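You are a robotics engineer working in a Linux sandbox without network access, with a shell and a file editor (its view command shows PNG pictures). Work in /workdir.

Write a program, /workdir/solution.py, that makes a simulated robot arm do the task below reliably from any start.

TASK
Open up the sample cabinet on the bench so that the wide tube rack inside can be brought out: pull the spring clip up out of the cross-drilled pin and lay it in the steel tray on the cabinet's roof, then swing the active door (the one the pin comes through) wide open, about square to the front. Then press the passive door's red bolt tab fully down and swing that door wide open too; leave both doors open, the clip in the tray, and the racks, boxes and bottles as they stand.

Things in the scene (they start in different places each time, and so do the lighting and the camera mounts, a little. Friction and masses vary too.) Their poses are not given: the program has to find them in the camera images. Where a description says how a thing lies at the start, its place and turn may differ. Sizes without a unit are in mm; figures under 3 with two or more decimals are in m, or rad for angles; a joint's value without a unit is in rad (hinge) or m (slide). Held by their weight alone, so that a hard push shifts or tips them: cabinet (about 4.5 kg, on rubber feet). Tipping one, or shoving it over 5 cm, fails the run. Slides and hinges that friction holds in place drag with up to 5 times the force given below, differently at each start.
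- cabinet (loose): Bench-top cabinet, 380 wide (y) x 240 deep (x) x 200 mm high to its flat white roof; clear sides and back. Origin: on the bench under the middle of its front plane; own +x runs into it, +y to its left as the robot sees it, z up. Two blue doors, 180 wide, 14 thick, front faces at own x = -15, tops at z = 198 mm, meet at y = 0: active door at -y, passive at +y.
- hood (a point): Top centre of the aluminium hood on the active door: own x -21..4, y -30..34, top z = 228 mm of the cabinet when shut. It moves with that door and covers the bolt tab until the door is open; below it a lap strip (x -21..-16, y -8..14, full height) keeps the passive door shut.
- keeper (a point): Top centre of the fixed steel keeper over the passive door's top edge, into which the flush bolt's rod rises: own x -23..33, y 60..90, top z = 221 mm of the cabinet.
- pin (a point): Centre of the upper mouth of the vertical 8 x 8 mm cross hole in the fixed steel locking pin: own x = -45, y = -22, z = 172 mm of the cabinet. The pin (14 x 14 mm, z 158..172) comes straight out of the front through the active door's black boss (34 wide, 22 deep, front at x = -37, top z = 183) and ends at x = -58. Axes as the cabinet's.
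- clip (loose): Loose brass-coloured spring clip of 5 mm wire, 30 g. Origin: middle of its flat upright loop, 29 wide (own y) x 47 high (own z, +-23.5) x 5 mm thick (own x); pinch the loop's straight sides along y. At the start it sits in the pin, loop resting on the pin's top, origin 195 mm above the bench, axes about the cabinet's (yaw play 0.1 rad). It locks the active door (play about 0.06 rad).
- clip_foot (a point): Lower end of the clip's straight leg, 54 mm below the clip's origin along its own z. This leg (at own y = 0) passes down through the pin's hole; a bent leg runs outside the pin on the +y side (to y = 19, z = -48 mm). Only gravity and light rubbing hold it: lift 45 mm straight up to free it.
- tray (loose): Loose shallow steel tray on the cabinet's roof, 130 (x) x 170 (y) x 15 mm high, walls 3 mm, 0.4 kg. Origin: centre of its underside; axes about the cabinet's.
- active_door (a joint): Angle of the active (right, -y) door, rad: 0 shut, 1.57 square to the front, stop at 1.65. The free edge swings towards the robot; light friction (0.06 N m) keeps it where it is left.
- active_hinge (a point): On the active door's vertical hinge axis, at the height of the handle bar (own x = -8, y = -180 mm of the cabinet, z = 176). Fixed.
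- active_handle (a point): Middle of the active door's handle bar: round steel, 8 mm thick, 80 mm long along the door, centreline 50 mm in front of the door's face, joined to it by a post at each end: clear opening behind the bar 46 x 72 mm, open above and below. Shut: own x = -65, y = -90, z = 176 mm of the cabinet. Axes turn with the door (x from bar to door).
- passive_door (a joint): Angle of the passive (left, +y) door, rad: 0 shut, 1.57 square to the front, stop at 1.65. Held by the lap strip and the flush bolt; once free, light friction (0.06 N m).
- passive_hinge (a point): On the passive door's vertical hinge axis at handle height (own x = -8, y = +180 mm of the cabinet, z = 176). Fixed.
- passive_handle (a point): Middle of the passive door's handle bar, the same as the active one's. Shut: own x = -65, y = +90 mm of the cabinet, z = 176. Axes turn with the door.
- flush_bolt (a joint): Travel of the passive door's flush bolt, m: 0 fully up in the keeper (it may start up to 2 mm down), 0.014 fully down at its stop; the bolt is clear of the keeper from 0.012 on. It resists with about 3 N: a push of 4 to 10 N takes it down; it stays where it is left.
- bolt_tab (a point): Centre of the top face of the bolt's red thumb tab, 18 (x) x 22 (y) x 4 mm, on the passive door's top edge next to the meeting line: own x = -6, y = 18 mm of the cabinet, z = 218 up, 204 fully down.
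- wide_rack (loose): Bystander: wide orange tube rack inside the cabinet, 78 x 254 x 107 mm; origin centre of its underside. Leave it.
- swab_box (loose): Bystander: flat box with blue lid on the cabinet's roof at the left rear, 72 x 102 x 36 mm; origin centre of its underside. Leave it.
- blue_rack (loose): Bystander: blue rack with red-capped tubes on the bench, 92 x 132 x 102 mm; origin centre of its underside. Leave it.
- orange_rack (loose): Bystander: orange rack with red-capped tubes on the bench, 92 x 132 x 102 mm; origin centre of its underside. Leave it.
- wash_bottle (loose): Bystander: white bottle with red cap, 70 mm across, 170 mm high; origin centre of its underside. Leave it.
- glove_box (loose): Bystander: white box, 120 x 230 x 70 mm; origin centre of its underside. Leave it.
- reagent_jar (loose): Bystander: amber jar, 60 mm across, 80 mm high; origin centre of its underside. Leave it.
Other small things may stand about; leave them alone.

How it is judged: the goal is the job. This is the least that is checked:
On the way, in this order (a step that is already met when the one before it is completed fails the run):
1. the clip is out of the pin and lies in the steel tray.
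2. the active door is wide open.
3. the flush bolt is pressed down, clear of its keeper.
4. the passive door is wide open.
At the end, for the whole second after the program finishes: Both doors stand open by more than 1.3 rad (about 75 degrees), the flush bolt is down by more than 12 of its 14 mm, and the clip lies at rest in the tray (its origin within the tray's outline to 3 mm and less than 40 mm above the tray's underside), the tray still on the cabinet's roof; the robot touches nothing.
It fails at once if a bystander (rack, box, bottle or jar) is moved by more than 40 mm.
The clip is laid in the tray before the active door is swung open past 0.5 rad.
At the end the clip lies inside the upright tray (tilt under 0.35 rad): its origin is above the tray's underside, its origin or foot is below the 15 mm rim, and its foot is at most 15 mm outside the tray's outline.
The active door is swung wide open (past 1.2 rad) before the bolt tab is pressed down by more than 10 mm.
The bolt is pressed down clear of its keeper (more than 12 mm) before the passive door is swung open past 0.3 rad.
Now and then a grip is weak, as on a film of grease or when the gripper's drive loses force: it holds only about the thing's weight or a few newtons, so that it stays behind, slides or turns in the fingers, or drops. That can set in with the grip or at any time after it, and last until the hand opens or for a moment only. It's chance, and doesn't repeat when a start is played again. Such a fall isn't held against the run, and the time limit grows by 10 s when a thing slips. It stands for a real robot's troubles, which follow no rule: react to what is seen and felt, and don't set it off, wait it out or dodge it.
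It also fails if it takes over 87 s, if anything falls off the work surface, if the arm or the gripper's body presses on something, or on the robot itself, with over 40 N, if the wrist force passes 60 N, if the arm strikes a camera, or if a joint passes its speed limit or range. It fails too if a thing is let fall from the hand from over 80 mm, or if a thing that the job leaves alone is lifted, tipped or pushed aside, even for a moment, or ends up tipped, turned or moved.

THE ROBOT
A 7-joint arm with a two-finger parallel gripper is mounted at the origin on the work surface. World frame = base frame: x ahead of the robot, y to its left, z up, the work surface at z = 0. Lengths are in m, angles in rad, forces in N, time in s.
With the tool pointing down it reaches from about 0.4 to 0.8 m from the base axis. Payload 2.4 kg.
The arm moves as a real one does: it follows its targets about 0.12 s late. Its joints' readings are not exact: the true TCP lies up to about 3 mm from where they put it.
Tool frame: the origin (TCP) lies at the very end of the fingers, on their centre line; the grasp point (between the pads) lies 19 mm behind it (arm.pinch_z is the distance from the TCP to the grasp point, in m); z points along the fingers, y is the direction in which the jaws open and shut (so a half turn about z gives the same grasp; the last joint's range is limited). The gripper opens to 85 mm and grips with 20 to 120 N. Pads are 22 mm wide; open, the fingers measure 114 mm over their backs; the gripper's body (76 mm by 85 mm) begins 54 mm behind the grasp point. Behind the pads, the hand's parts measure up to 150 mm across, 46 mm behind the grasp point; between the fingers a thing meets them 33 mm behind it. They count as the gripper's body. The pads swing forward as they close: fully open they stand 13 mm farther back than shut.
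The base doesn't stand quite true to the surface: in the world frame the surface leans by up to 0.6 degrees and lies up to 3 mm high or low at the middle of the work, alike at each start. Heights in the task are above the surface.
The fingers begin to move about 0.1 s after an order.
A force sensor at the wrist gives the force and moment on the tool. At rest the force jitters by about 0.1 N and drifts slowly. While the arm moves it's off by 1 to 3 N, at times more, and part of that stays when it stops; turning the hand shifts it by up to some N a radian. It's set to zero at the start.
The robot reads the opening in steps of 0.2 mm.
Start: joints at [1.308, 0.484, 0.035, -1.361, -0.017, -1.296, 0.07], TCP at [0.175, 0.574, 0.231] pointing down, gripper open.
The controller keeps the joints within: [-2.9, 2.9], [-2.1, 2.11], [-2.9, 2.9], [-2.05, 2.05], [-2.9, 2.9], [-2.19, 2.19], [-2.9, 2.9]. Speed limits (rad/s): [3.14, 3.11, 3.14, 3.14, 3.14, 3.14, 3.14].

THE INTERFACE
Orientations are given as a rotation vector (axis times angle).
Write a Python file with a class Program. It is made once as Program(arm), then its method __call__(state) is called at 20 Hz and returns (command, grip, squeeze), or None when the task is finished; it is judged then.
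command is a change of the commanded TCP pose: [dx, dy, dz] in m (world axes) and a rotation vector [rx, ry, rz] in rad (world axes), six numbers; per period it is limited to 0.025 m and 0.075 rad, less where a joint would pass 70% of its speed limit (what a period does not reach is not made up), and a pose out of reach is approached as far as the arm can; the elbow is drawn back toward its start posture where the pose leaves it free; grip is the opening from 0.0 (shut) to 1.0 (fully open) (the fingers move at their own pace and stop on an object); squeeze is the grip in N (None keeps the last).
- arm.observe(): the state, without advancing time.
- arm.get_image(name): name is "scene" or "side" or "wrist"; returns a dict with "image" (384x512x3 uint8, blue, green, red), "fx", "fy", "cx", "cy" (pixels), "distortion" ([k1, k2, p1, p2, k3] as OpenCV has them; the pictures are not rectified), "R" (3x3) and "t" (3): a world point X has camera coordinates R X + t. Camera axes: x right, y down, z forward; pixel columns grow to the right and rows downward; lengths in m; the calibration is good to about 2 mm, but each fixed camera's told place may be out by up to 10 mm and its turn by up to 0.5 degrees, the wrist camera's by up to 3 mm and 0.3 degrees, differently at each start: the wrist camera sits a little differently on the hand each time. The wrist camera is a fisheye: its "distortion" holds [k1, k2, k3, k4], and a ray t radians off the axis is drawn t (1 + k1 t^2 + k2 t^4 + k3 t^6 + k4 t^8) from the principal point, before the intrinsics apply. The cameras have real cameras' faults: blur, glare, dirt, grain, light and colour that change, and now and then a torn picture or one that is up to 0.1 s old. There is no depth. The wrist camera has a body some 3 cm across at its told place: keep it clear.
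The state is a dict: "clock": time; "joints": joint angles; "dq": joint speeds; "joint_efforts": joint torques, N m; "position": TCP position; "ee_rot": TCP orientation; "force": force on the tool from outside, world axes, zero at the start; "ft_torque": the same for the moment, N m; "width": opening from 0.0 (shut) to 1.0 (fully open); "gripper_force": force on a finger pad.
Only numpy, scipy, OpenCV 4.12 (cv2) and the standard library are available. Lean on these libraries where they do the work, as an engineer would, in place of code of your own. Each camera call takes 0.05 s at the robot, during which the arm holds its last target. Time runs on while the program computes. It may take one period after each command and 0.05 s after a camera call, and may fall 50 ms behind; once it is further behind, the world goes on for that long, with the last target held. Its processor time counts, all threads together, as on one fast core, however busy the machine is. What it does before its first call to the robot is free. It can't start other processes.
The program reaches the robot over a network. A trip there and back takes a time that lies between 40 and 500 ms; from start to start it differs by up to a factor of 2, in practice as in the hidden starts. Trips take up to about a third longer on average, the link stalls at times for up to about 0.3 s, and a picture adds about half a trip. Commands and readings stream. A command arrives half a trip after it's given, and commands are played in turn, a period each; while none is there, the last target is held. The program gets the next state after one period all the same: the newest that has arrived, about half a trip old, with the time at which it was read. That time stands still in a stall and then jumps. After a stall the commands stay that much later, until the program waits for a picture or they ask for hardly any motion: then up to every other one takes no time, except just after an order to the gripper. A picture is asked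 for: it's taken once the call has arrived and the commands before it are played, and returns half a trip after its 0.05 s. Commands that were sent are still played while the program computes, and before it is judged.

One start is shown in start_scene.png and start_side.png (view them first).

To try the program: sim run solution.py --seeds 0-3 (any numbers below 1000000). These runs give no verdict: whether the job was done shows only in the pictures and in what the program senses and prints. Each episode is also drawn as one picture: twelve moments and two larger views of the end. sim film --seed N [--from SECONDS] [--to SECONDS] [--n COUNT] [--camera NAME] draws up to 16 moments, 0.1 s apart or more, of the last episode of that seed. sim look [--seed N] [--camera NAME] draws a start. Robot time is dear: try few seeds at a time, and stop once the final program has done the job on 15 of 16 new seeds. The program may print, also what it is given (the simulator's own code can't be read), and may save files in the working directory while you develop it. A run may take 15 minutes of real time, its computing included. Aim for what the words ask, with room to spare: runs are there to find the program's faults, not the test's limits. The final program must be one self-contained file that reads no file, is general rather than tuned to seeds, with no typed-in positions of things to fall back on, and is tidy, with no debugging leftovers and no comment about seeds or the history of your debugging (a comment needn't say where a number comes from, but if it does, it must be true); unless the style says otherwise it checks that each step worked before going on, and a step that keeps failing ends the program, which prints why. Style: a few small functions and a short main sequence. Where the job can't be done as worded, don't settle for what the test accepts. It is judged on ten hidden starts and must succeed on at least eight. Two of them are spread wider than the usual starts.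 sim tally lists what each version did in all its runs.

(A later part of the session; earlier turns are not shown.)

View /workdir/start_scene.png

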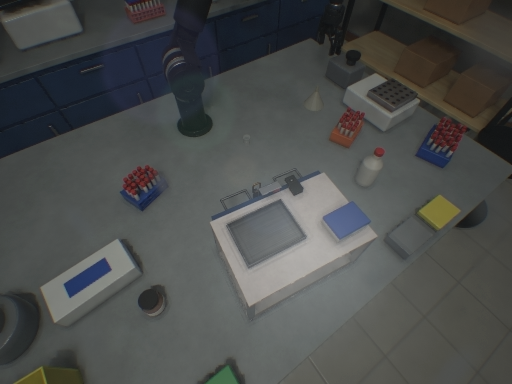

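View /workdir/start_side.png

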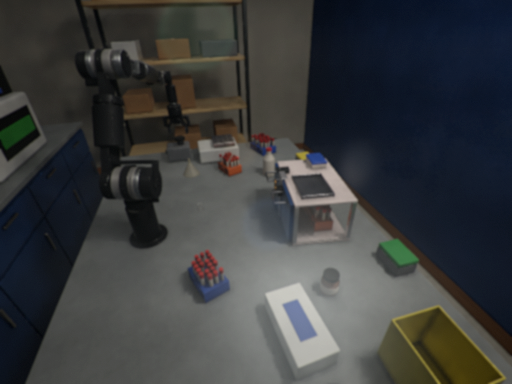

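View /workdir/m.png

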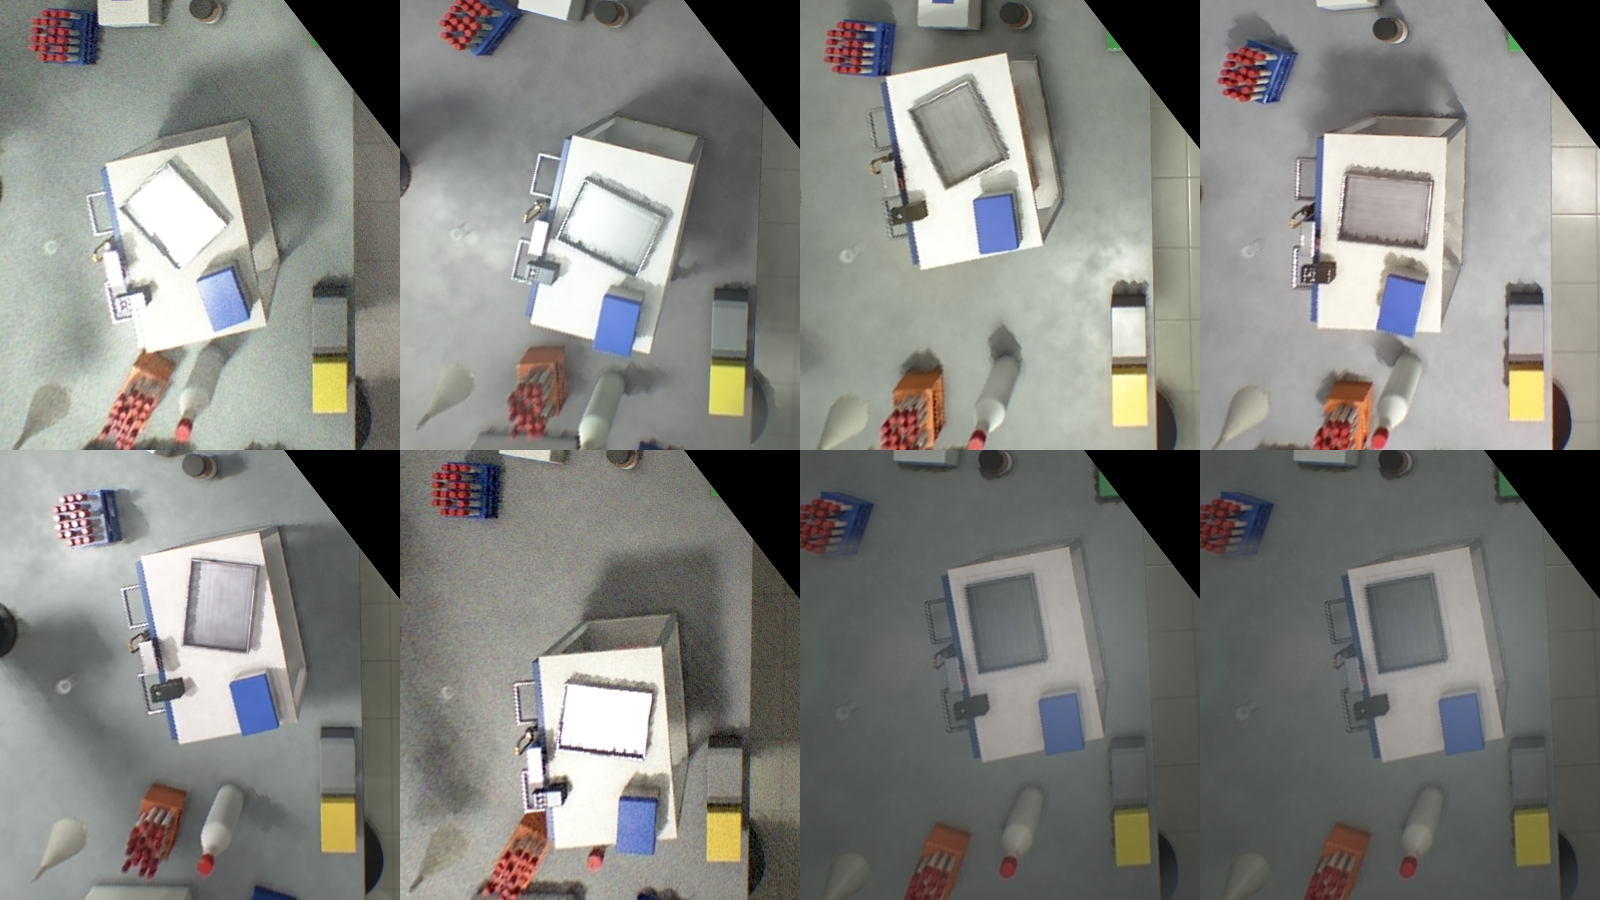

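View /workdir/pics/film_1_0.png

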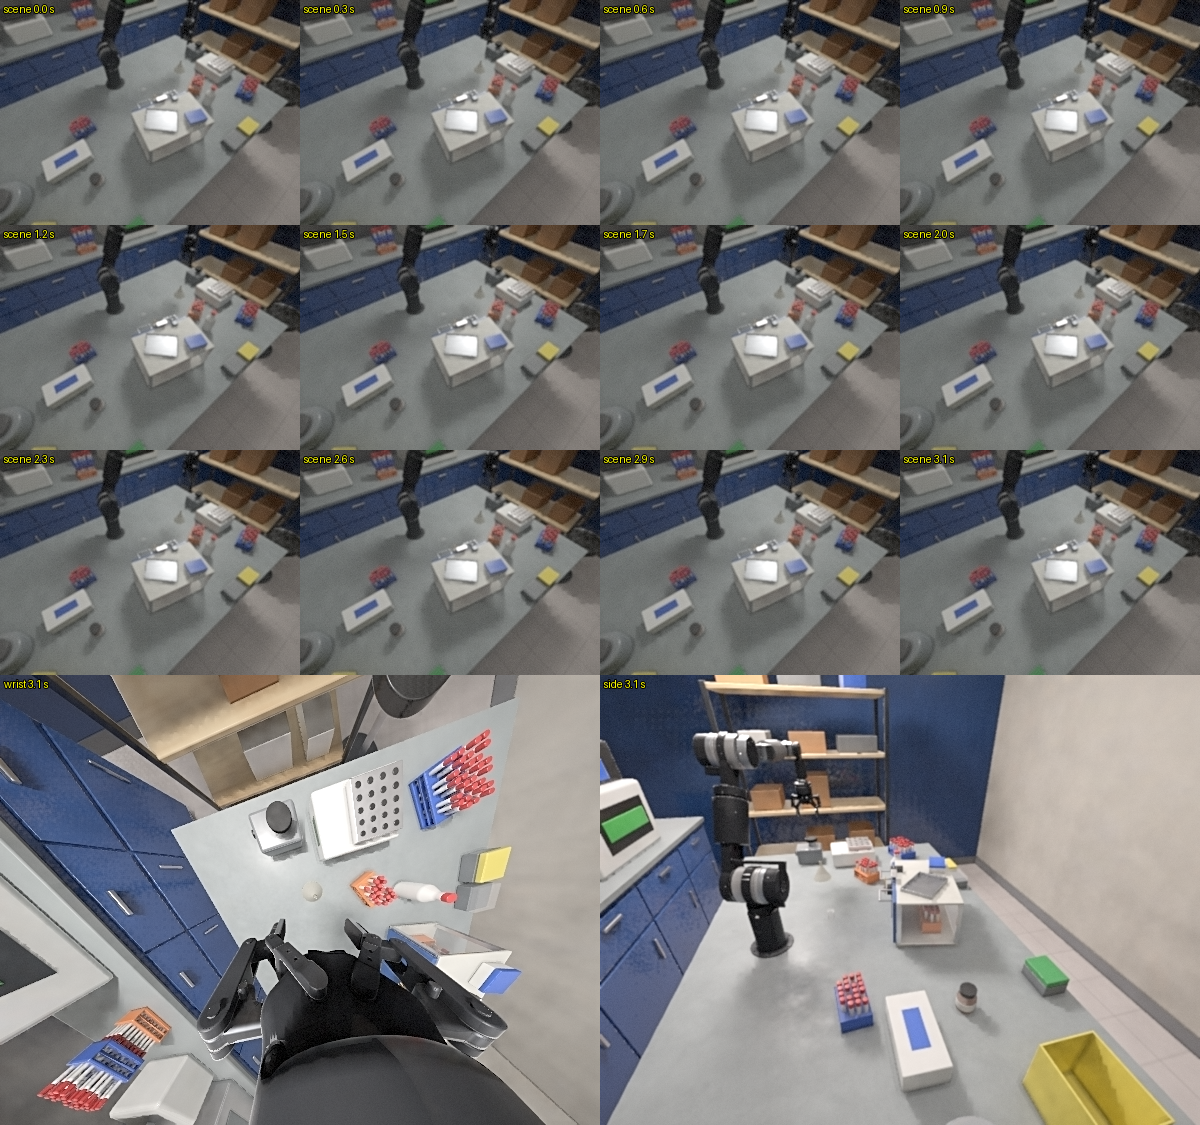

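```bash
cd /workdir; cat > base.py <<'E'
import cv2, numpy as np, pickle, time
from scipy.spatial.transform import Rotation as Rot
def project(pic,P):
    P=np.asarray(P,float); c=P@pic['R'].T+pic['t']; k=pic['distortion']
    r=np.hypot(c[...,0],c[...,1])+1e-12
    if len(k)==4:
        t=np.arctan2(r,c[...,2]); s=t*np.polyval([*k[::-1],1],t*t)/r
    else:
        t=np.minimum(r/np.maximum(c[...,2],1e-6),1.4); s=t*np.polyval([k[4],k[1],k[0],1],t*t)/r
    return c[...,:2]*s[...,None]*[pic['fx'],pic['fy']]+[pic['cx'],pic['cy']]
def W(f,p): return Rot.from_euler('z',f[3]).apply(np.reshape(p,(-1,3))).reshape(np.shape(p))+f[:3]
def plan(pic,f,xr,yr,z,step):
    X,Y=np.meshgrid(np.arange(*xr,step),np.arange(*yr,step),indexing='ij')
    P=W(f,np.stack([X,Y,0*X+z],-1))
    return cv2.remap(pic['image'],project(pic,P).astype('f4'),None,cv2.INTER_LINEAR,borderMode=cv2.BORDER_REPLICATE),P
def coarse(pic):
    st=.005;best=(-9,)
    nx,ny=48,76
    for yaw in np.arange(-.8,.81,.04):
        f=np.array([.65,0,0,yaw])
        im,P=plan(pic,f,(-.45,.4),(-.55,.55),.2,st)
        L=np.log(cv2.GaussianBlur(im.astype('f4'),(0,0),.8)+10)
        g=L[...,2]; b=np.clip(L[...,0]-L[...,2],0,.4)
        gx=np.clip(cv2.Sobel(g,-1,0,1)/4,-.25,.25);gy=np.clip(cv2.Sobel(g,-1,1,0)/4,-.25,.25)
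        ax=cv2.blur(gx,(ny,1),anchor=(0,0));ay=cv2.blur(gy,(1,nx),anchor=(0,0));ab=cv2.blur(b,(ny,1),anchor=(0,0))
        s=ax-np.roll(ax,-nx,0)+ay-np.roll(ay,-ny,1)+np.roll(ab,1,0)-np.roll(ab,6,0)
        i,j=np.unravel_index(s[:-nx,:-ny].argmax(),s[:-nx,:-ny].shape)
        if s[i,j]>best[0]: best=(s[i,j],np.array([*P[i,j+ny//2,:2],0,yaw]))
    return best
E
cat > t2.py <<'E'
from base import *;import glob
d=pickle.load(open(glob.glob('data/p0*')[0],'rb'))['scene']
for im in [d['image']]+[cv2.imread(f'pics/look_{i}.png') for i in range(2,7)]+[cv2.imread('start_scene.png')]:
    t=time.process_time();print(coarse({**d,'image':im}),time.process_time()-t)
E
python3 t2.py
cat base.py > probe1.py; cat >> probe1.py <<'E'
np.set_printoptions(precision=4,suppress=True,linewidth=150)
def down(yaw,tilt=0): return Rot.from_euler('z',yaw)*Rot.from_euler('y',-tilt)*Rot.from_euler('x',np.pi)
class Program:
    def __init__(s,arm):
        s.arm=arm; s.g=s.run(); s.log=[]; s.pics=[]; s.grip=1.
    def __call__(s,st):
        s.st=st; s.log.append(st)
        return next(s.g,None)
    def move(s,p,R,v=.3):
        dp=p-s.p; dr=(R*s.R.inv()).as_rotvec()
        n=int(max(np.linalg.norm(dp)/v,np.linalg.norm(dr)/.85,.3)*20)+1
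        for d in np.diff((1-np.cos(np.linspace(0,np.pi,n+1)))/2): yield [*dp*d,*dr*d],s.grip,None
        for i in range(12): yield [0]*6,s.grip,None
        print(s.st['clock'],p,s.st['position']-p,(Rot.from_rotvec(s.st['ee_rot'])*R.inv()).as_rotvec(),s.st['joints'],s.st['force'])
        s.p=s.st['position'];s.R=Rot.from_rotvec(s.st['ee_rot'])
    def pic(s,n):
        im=s.arm.get_image(n); im['st']=s.arm.observe(); im['name']=n; s.pics.append(im); return im
    def run(s):
        s.p=s.st['position'];s.R=Rot.from_rotvec(s.st['ee_rot'])
        sc,f=coarse(s.pic('scene')); s.pic('side'); print(sc,f,s.arm.observe()['clock'])
        yield from s.move(s.p+[0,0,.08],s.R)
        yield from s.move(W(f,[0.,-.02,.32]),down(f[3])); s.pic('wrist')
        yield from s.move(W(f,[-.11,-.02,.25]),down(f[3])); s.pic('wrist')
        s.grip=.6
        yield from s.move(W(f,[-.047,-.022,.25]),down(f[3])); s.pic('wrist'); s.pic('side');s.pic('scene')
        pickle.dump(dict(f=f,pics=s.pics,log=s.log),open('data/p1_%.3f_%.3f.pkl'%(f[0],f[1]),'wb'))
E
time sim run probe1.py --seeds 0-3; ls data
```

```text
(np.float32(0.7288001), array([ 0.50657369,  0.06598405,  0.        , -0.24      ])) 0.14431282099999998
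(np.float32(0.83518827), array([0.5554485, 0.0077469, 0.       , 0.24     ])) 0.14081569799999993
(np.float32(0.7520794), array([ 0.45749527, -0.11912988,  0.        , -0.2       ])) 0.157590361
(np.float32(0.8107707), array([0.49452414, 0.00878965, 0.        , 0.04      ])) 0.15797996199999997
(np.float32(1.0040779), array([ 0.56848183, -0.04979747,  0.        , -0.2       ])) 0.14294011000000006
(np.float32(0.89644563), array([ 0.54695543,  0.15372644,  0.        , -0.08      ])) 0.12316239500000004
(np.float32(0.73240817), array([ 0.57934225, -0.02138882,  0.        , -0.2       ])) 0.13497854399999998
seed 0: ran (8.86 s, 0.12 s of it while the program computed)
  peaks (forces smoothed over 0.04 s; joint_speed as a share of its limit): {'wrist_N': 2.17, 'joint_speed': 0.4}
  printed:
    0.7288001 [ 0.5066  0.066   0.     -0.24  ] 0.5417
    1.5 [0.1754 0.5737 0.3106] [-0.     -0.      0.0005] [ 0.001  -0.0002  0.    ] [ 1.2964  0.4464  0.0545 -1.2169 -0.0235 -1.479   0.0742] [-0.0546  0.1456 -0.1113]
    4.2 [0.5018 0.0466 0.32  ] [0.0002 0.0007 0.0005] [ 0.0003 -0.0005  0.0009] [ 0.4361  0.3151 -0.3613 -1.4189  0.1112 -1.4271  0.3149] [ 5.9501 -8.0966  0.0719]
    5.5083 [0.395  0.0727 0.25  ] [ 0.0006 -0.0005  0.0001] [-0.0004 -0.0007 -0.0011] [ 0.5584  0.1047 -0.3082 -1.8298  0.0333 -1.2116  0.4817] [ 5.9383 -8.3787  0.1163]
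    6.7333 [0.4557 0.0558 0.25  ] [-0.0006  0.0006  0.0001] [ 0.0013 -0.0002  0.001 ] [ 0.4215  0.2255 -0.2626 -1.6934  0.0629 -1.2304  0.3838] [ 5.9344 -8.1597  0.0318]
seed 1: ran (9.73 s, 0.12 s of it while the program computed)
  peaks (forces smoothed over 0.04 s; joint_speed as a share of its limit): {'wrist_N': 2.22, 'joint_speed': 0.45}
  printed:
    0.9341711 [0.5617 0.0076 0.     0.2   ] 0.6833
    1.6333 [0.1754 0.5737 0.3106] [-0.0001 -0.      0.0004] [ 0.0009 -0.0002  0.    ] [ 1.2966  0.4466  0.0543 -1.217  -0.0234 -1.4789  0.0741] [ 0.079   0.2606 -0.0474]
    4.5833 [ 0.5657 -0.012   0.32  ] [0.0004 0.0008 0.0006] [ 0.0001 -0.0008  0.0011] [ 0.2239  0.4392 -0.2802 -1.2418  0.1185 -1.4756 -0.2426] [-5.0426 -0.4859  0.0468]
    5.9667 [ 0.4579 -0.0338  0.25  ] [ 0.0008 -0.0004 -0.    ] [-0.0005 -0.0005 -0.0002] [ 0.2333  0.2314 -0.2738 -1.688   0.0653 -1.2307 -0.2545] [-5.3558 -0.3943  0.0009]
    7.3 [ 0.52   -0.0233  0.25  ] [-0.0014 -0.0003 -0.0002] [ 0.0008  0.0007 -0.0013] [ 0.1559  0.3405 -0.1772 -1.5402  0.0625 -1.2671 -0.2281] [-5.2092 -0.7472 -0.1367]
seed 2: ran (10.27 s, 0.13 s of it while the program computed)
  peaks (forces smoothed over 0.04 s; joint_speed as a share of its limit): {'wrist_N': 2.22, 'joint_speed': 0.43}
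  printed:
    0.98689634 [ 0.4791 -0.1133  0.     -0.2   ] 0.7667
    1.7 [0.1754 0.5737 0.3106] [-0.0001  0.      0.0004] [ 0.001  -0.0002  0.0001] [ 1.2967  0.4466  0.0541 -1.217  -0.0233 -1.4788  0.0741] [-0.0161 -0.1986  0.0646]
    4.9167 [ 0.4751 -0.1329  0.32  ] [0.0006 0.0005 0.0007] [-0.     -0.001   0.0008] [ 0.1461  0.3173 -0.4556 -1.4317  0.1395 -1.4236 -0.1102] [-2.113  -1.019   0.0453]
    6.3833 [ 0.3673 -0.1111  0.25  ] [ 0.0006 -0.0006  0.0003] [-0.0006 -0.0011 -0.0007] [ 0.1987  0.0838 -0.4143 -1.8548  0.0356 -1.2091 -0.0256] [-2.0249 -1.0905 -0.029 ]
    7.7333 [ 0.4286 -0.1255  0.25  ] [-0.0009  0.0004 -0.0005] [ 0.0014  0.0004 -0.0004] [ 0.0857  0.2165 -0.3395 -1.7132  0.0774 -1.2256 -0.0718] [-2.4043 -1.0447 -0.2289]
seed 3: ran (10.08 s, 0.12 s of it while the program computed)
  peaks (forces smoothed over 0.04 s; joint_speed as a share of its limit): {'wrist_N': 2.24, 'joint_speed': 0.42}
  printed:
    0.96172965 [ 0.5103 -0.0106  0.      0.04  ] 0.7833
    1.7167 [0.1754 0.5737 0.3106] [-0.0001 -0.0001  0.0002] [ 0.0006 -0.0001  0.0001] [ 1.2967  0.4468  0.0541 -1.2172 -0.0233 -1.4787  0.0741] [-0.1463 -0.1051 -0.0909]
    4.6583 [ 0.5111 -0.0306  0.32  ] [0.0006 0.0007 0.0008] [ 0.0003 -0.0014  0.0009] [ 0.2857  0.3377 -0.3737 -1.3922  0.1228 -1.4331 -0.1257] [ 0.2292 -1.5554 -0.0114]
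    6.1333 [ 0.4012 -0.035   0.25  ] [ 0.0007 -0.0005  0.0006] [-0.0004 -0.0015 -0.0005] [ 0.3226  0.1148 -0.3448 -1.82    0.041  -1.2122 -0.0733] [ 0.3841 -1.5727 -0.1153]
    7.4833 [ 0.4642 -0.0345  0.25  ] [-0.0015  0.0001 -0.001 ] [ 0.0013  0.002  -0.001 ] [ 0.2251  0.2419 -0.2684 -1.6772  0.0687 -1.2336 -0.0971] [ 0.1557 -1.7037 -0.2814]
seed 0 drawn, picture: /workdir/pics/film_5_0.png
seed 1 drawn, picture: /workdir/pics/film_5_1.png
seed 2 drawn, picture: /workdir/pics/film_5_2.png
seed 3 drawn, picture: /workdir/pics/film_5_3.png
4 run
p0_1799188680734.pkl
p1_0.479_-0.113.pkl
p1_0.507_0.066.pkl
p1_0.510_-0.011.pkl
p1_0.562_0.008.pkl

real	0m18.014s
user	0m0.029s
sys	0m0.004s
```

```bash
cd /workdir; cat > t3.py <<'E'
from base import *;import glob
from scipy.optimize import least_squares
D=[pickle.load(open(f,'rb')) for f in sorted(glob.glob('data/p1*'))]
cv2.imwrite('m.png',np.vstack([np.hstack([p['image'] for p in d['pics'][2:5]]) for d in D]))
cv2.imwrite('m2.png',np.vstack([np.hstack([cv2.resize(p['image'][90:300,150:410],None,fx=3,fy=3,interpolation=cv2.INTER_CUBIC) for p in d['pics'][3:5]]) for d in D[:2]]))
Q=np.array([s['joints'] for d in D for s in d['log']]);P=np.array([s['position'] for d in D for s in d['log']]);RR=Rot.from_rotvec([s['ee_rot'] for d in D for s in d['log']])
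def fk(x,sg):
    R=Rot.identity(len(Q));p=np.zeros((len(Q),3))
    for i in range(7):
        ax=np.array([0,0,1]) if i%2==0 else np.array([0,sg[i//2],0])
        R=R*Rot.from_rotvec(Q[:,i:i+1]*ax); p=p+R.apply(x[3*i:3*i+3])
    return p,R
for sg in [(1,-1,-1)]:
    r=least_squares(lambda x:np.r_[(fk(x,sg)[0]-P).ravel(),1e-3*x],np.zeros(21));print(r.x.reshape(7,3).round(4),r.fun.std(),(fk(r.x,sg)[1].inv()*RR).as_rotvec()[::150])
for d in D:
  for p in d['pics'][2:5]:
    R=Rot.from_rotvec(p['st']['ee_rot']).as_matrix()
    print((R.T@(-p['R'].T@p['t']-p['st']['position'])).round(4),Rot.from_matrix(R.T@p['R'].T).as_rotvec().round(4),p['fx'],p['cx'])
E
python3 t3.py
```

View /workdir/m.png

View /workdir/m2.png

```text
[[-0.      0.0382  0.2674]
 [ 0.      0.0382  0.2199]
 [-0.     -0.0322  0.2199]
 [ 0.     -0.0322  0.2033]
 [-0.     -0.0231  0.2033]
 [-0.     -0.0231  0.1571]
 [-0.     -0.      0.1571]] 1.450900149281009e-05 [[-7.42390519e-17 -2.99680577e-17  3.14098332e+00]
 [ 2.34295723e-16 -9.39907263e-17  3.14098332e+00]
 [ 2.85718186e-16  6.38523956e-17  3.14098332e+00]
 [ 2.66988150e-16 -9.44334362e-16  3.14098332e+00]]
[ 0.0727 -0.0208 -0.1439] [-0.2309 -0.2306  1.5585] 171.12800000000001 257.668
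[ 0.0729 -0.0207 -0.1442] [-0.2301 -0.2301  1.5586] 171.12800000000001 257.668
[ 0.0728 -0.0206 -0.1442] [-0.2299 -0.2301  1.5587] 171.12800000000001 257.668
[ 0.0728 -0.0207 -0.144 ] [-0.2306 -0.2303  1.5587] 171.12800000000001 257.668
[ 0.0728 -0.0206 -0.1442] [-0.2298 -0.2303  1.5587] 171.12800000000001 257.668
[ 0.0729 -0.0208 -0.1443] [-0.2295 -0.2302  1.5584] 171.12800000000001 257.668
[ 0.0727 -0.0208 -0.1439] [-0.2311 -0.2308  1.5585] 171.12800000000001 257.668
[ 0.0729 -0.0207 -0.1439] [-0.2307 -0.2304  1.5586] 171.12800000000001 257.668
[ 0.0729 -0.0207 -0.1443] [-0.2297 -0.2298  1.5587] 171.12800000000001 257.668
[ 0.0727 -0.0207 -0.1439] [-0.2309 -0.2306  1.5586] 171.12800000000001 257.668
[ 0.0729 -0.0206 -0.1437] [-0.2309 -0.2306  1.5586] 171.12800000000001 257.668
[ 0.0729 -0.0206 -0.1442] [-0.23   -0.2298  1.5588] 171.12800000000001 257.668
```

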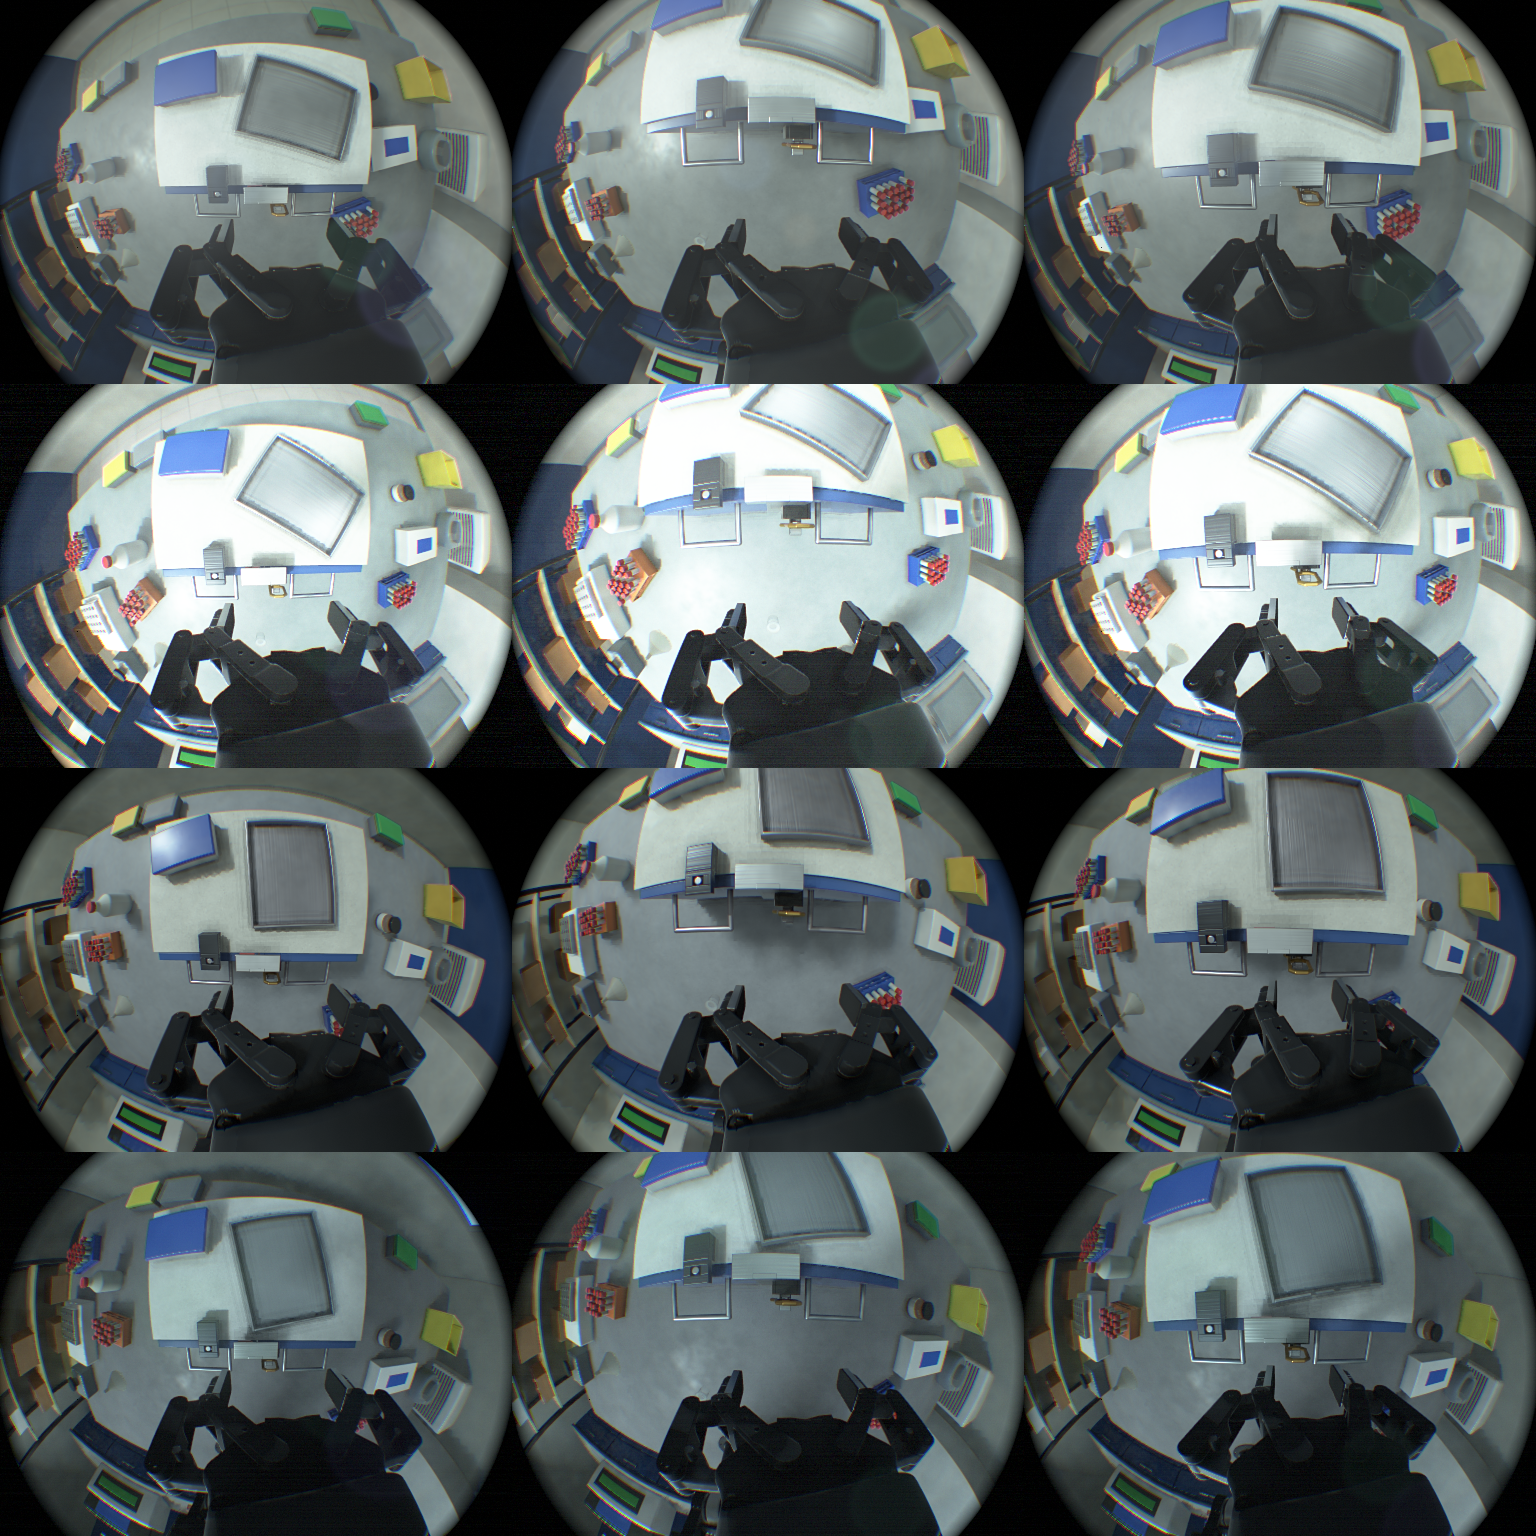

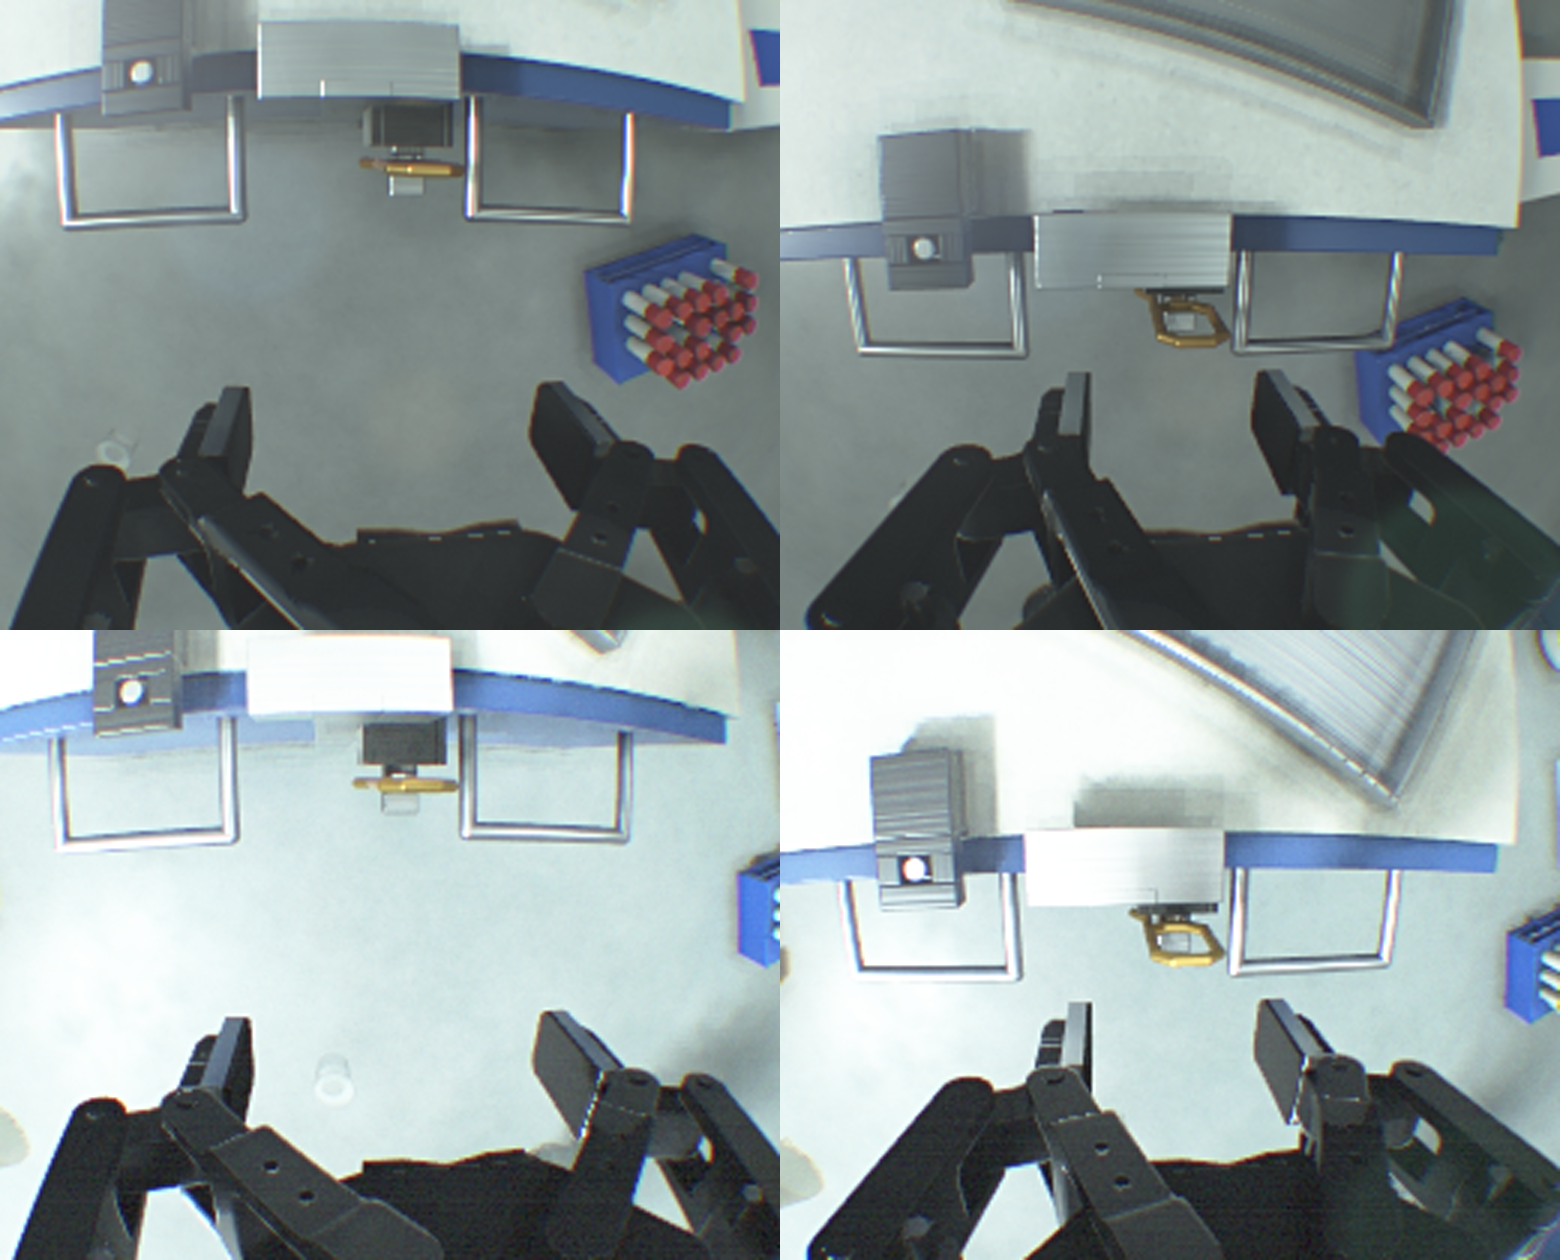

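```bash
cd /workdir; cat > vis.py <<'E'
import cv2
import numpy as np
from scipy.optimize import brentq, differential_evolution
from scipy.spatial.transform import Rotation as Rot

MM = 0.001
PERIOD = 0.05
UP = np.array([0.0, 0.0, 1.0])

ROOF_SIZE, ROOF_Z = (0.24, 0.38), 0.2
TRAY_SIZE, TRAY_RIM = (0.13, 0.17), 0.015
# Level edges of the shut cabinet, in mm: x0, y0, x1, y1, z.
EDGES = [
    (0, -190, 240, -190, 200), (0, 190, 110, 190, 200), (240, -190, 240, 40, 200),  # roof
    (-15, -178, -15, -45, 198), (-15, 105, -15, 178, 198),  # doors' top front edges
    (0, -178, 0, -45, 200), (0, 105, 0, 178, 200),  # roof against the doors
    (-21, -30, -21, 34, 228), (-21, -30, 4, -30, 228), (-21, 34, 4, 34, 228),  # hood
    (-23, 60, -23, 90, 221), (-23, 90, 33, 90, 221),  # keeper
]

class Failed(Exception):
    pass

def place(pose, points):
    """World coordinates of points given in a level frame; a pose is (x, y, z, yaw)."""
    x, y, z = np.moveaxis(np.asarray(points, float), -1, 0)
    c, s = np.cos(pose[3]), np.sin(pose[3])
    return np.stack(np.broadcast_arrays(pose[0] + c * x - s * y, pose[1] + s * x + c * y, pose[2] + z), -1)

def project(picture, points):
    """Pixel coordinates of world points."""
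    rays = (points @ picture["R"].T + picture["t"]).astype(np.float32)
    k = picture["distortion"]
    off_axis = np.hypot(rays[..., 0], rays[..., 1]) + 1e-9
    angle = np.arctan2(off_axis, rays[..., 2])
    if len(k) == 4:
        radius = angle * np.polyval([*k[::-1], 1], angle**2)
    else:
        slope = np.tan(np.minimum(angle, 0.95))
        radius = slope * np.polyval([k[4], k[1], k[0], 1], slope**2)
    pixels = rays[..., :2] * (radius / off_axis)[..., None] * (picture["fx"], picture["fy"])
    return (pixels + (picture["cx"], picture["cy"])).astype(np.float32)

def colours(picture, points):
    """Log blue, green and red seen at a 2-D array of world points."""
    return cv2.remap(picture["log"], project(picture, points), None, cv2.INTER_LINEAR, borderMode=cv2.BORDER_REPLICATE)

def grid(pose, half_size, step):
    xs, ys = (np.arange(-half, half, step) for half in half_size)
    return place(pose, np.stack(np.meshgrid(xs, ys, 0.0, indexing="ij"), -1)[:, :, 0])

def slopes(channel):
    channel = cv2.GaussianBlur(channel, (0, 0), 0.8)
    return [np.clip(2 * slope, -0.25, 0.25) for slope in np.gradient(channel)]

def roof_sides(view):
    along_x, along_y = slopes(view[..., 2])
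    blue = np.clip(view[..., 0] - view[..., 2], 0, 0.4)
    return along_x + np.roll(blue, 1, 0) - np.roll(blue, 6, 0), -along_x, along_y, -along_y

def tray_sides(view):
    along_x, along_y = np.abs(slopes(view.mean(-1)))
    x, y = (cv2.GaussianBlur(a - b, (0, 0), 1.2) for a, b in ((along_x, along_y), (along_y, along_x)))
    return x, x, y, y

def find_rectangle(picture, around, spread, size, step, sides):
    nx, ny = (round(side / 2 / step) for side in size)
    best_score, best_pose = -np.inf, None
    for yaw in around[3] + np.arange(-0.96, 0.97, 0.04):
        points = grid([*around[:3], yaw], np.divide(size, 2) + spread, step)
        front, back, right, left = sides(colours(picture, points))
        means = [cv2.blur(front, (2 * ny + 1, 1))[:-2 * nx, ny:-ny], cv2.blur(back, (2 * ny + 1, 1))[2 * nx:, ny:-ny],
                 cv2.blur(right, (1, 2 * nx + 1))[nx:-nx, :-2 * ny], cv2.blur(left, (1, 2 * nx + 1))[nx:-nx, 2 * ny:]]
        _, score, _, (j, i) = cv2.minMaxLoc(np.sqrt(np.maximum(means, 0)).mean(0))
        if score > best_score:
            best_score, best_pose = score, np.array([*points[i + nx, j + ny], yaw])
    return best_pose, best_score

def edge_pairs():
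    pairs = []
    for x0, y0, x1, y1, z in EDGES:
        length = np.hypot(x1 - x0, y1 - y0)
        points = np.linspace((x0, y0, z), (x1, y1, z), 12)[1:-1]
        normal = 1.2 * np.array([y0 - y1, x1 - x0, 0]) / length
        pairs.append([points + normal, points - normal])
    return np.concatenate(pairs, 1) * MM

def fit_cabinet(pictures, guess):
    one_side, other_side = edge_pairs()
    def cost(poses):
        a, b = place(poses[..., None], one_side), place(poses[..., None], other_side)
        steps = np.array([colours(p, a) - colours(p, b) for p in pictures])
        steps = steps.reshape(len(pictures), len(a), len(EDGES), -1, 3).mean(3)
        return -np.sqrt(np.abs(steps).mean(-1)).mean((0, 2))
    spread = np.array([0.025, 0.025, 0.01, 0.07])
    fit = differential_evolution(cost, np.c_[guess - spread, guess + spread], popsize=25, maxiter=60, tol=0.002,
                                 seed=0, polish=False, vectorized=True, updating="deferred")
    return fit.x, -fit.fun
E
cat > t4.py <<'E'
from vis import *;import glob,pickle,time
np.set_printoptions(precision=4,suppress=True)
def prep(p): p['log']=np.log(cv2.GaussianBlur(p['image'].astype('f4'),(0,0),.7)+10);return p
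o=[]
for f in sorted(glob.glob('data/p1*')):
    d=pickle.load(open(f,'rb')); P=[prep(p) for p in d['pics']]
    t=time.process_time()
    r,s=find_rectangle(P[0],np.array([.65,0,.2,0]),(.35,.4),ROOF_SIZE,.005,roof_sides)
    g=np.array([*place(r,[-.12,0,-.2]),r[3]]);print(g,s,time.process_time()-t)
    for v in ([2],[3],[4],[2,3]):
        t=time.process_time();c,s=fit_cabinet([P[i] for i in v],g);print(' ',v,c,s,time.process_time()-t)
    for i in (0,4,2):
        t=time.process_time();tr,s=find_rectangle(P[i],np.array([*place(c,[.12,-.03,.213]),c[3]]),(.09,.11),(.127,.167),.002,tray_sides);print('  tray',i,tr,s,time.process_time()-t)
    row=[]
    for i in (2,3):
        im=cv2.resize(P[i]['image'],None,fx=3,fy=3,interpolation=cv2.INTER_CUBIC)
        pts=np.r_[place(c,edge_pairs().mean(0)),place(c,[[-.045,-.022,.216],[-.065,.09,.176],[-.065,-.09,.176]]),place(tr,[[a*.065,b*.085,.002] for a in(-1,0,1) for b in (-1,0,1)])]
        for u in project(P[i],pts): cv2.circle(im,tuple((u*3+1).round().astype(int)),1,(0,0,255),-1)
        row.append(im[90:690,360:1260] if i==2 else im[:600,360:1260])
    o.append(np.hstack(row))
cv2.imwrite('m.png',np.vstack(o[:3]))
for im in [cv2.imread(f'pics/look_{i}.png') for i in range(5,7)]+[cv2.imread('start_scene.png')]:
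    print(find_rectangle(prep({**P[0],'image':im}),np.array([.65,0,.2,0]),(.35,.4),ROOF_SIZE,.005,roof_sides))
E
python3 t4.py
```

View /workdir/m.png

```text
[ 0.4747 -0.1135  0.     -0.16  ] 0.4915594458580017 0.21152651300000014
  [2] [ 0.4754 -0.1248  0.0035 -0.1884] 0.45118749141693115 0.06551589099999999
  [3] [ 0.4751 -0.1256  0.0032 -0.1922] 0.4466833770275116 0.06517828999999997
  [4] [ 0.4755 -0.125   0.0037 -0.1905] 0.4911063611507416 0.06855399299999987
  [2, 3] [ 0.4752 -0.1253  0.0033 -0.1908] 0.44381675124168396 0.10291387800000007
  tray 0 [ 0.5932 -0.1934  0.2163 -0.4708] 0.328744113445282 0.14384433099999994
  tray 4 [ 0.5842 -0.1998  0.2163 -0.4308] 0.40744805335998535 0.138772098
  tray 2 [ 0.5878 -0.1997  0.2163 -0.4708] 0.3965364098548889 0.144804932
[ 0.5066  0.066   0.     -0.24  ] 0.42717888951301575 0.1576374020000002
  [2] [ 0.5082  0.057   0.0054 -0.2163] 0.37532779574394226 0.06095048699999994
  [3] [ 0.5074  0.0554  0.0046 -0.2164] 0.40866819024086 0.055820032999999825
  [4] [ 0.5081  0.056   0.0049 -0.2177] 0.42828628420829773 0.06864507300000033
  [2, 3] [ 0.5077  0.056   0.0045 -0.2165] 0.3794378340244293 0.10203236800000015
  tray 0 [ 0.6024 -0.0275  0.2175 -0.7765] 0.28531181812286377 0.13129934100000007
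  tray 4 [ 0.6007 -0.0283  0.2175 -0.7365] 0.35187092423439026 0.13784545599999998
  tray 2 [ 0.605  -0.0295  0.2175 -0.7365] 0.3590317666530609 0.12435377499999989
[ 0.5103 -0.0106  0.      0.04  ] 0.47060734033584595 0.14434003100000004
  [2] [ 0.5095 -0.011   0.0048  0.0298] 0.5455924868583679 0.06807743199999994
  [3] [ 0.5096 -0.0115  0.0059  0.0302] 0.4853222072124481 0.06541308100000043
  [4] [ 0.5099 -0.0114  0.0053  0.0287] 0.6099479794502258 0.05918144500000011
  [2, 3] [ 0.5097 -0.0112  0.0053  0.0303] 0.5118145942687988 0.10585804100000029
  tray 0 [ 0.5914 -0.1163  0.2183  0.0303] 0.22883208096027374 0.12570145700000035
  tray 4 [ 0.6564 -0.0302  0.2183  0.1103] 0.24006059765815735 0.127791019
  tray 2 [ 0.6564 -0.0302  0.2183  0.1103] 0.23804515600204468 0.13368967300000012
[0.5617 0.0076 0.     0.2   ] 0.48189330101013184 0.15036145600000017
  [2] [0.555  0.0091 0.0047 0.1967] 0.46296656131744385 0.06637364000000012
  [3] [0.5556 0.0085 0.0041 0.1885] 0.4780193269252777 0.07097731500000037
  [4] [0.5552 0.0089 0.0039 0.193 ] 0.5032683610916138 0.06881055299999961
  [2, 3] [0.5549 0.0087 0.0045 0.1941] 0.4636581838130951 0.11390857799999932
  tray 0 [ 0.7602 -0.0687  0.2175  0.1941] 0.2325095385313034 0.12747550800000074
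  tray 4 [0.687  0.0195 0.2175 0.3941] 0.23875106871128082 0.1293058699999996
  tray 2 [ 0.7367 -0.0529  0.2175  0.1941] 0.23142115771770477 0.12959017900000003
(array([ 0.6928, -0.0774,  0.2   , -0.24  ]), 0.44985753297805786)
(array([ 0.6767,  0.1378,  0.2   , -0.12  ]), 0.48487696051597595)
(array([ 0.7048, -0.0494,  0.2   , -0.24  ]), 0.47104430198669434)
```

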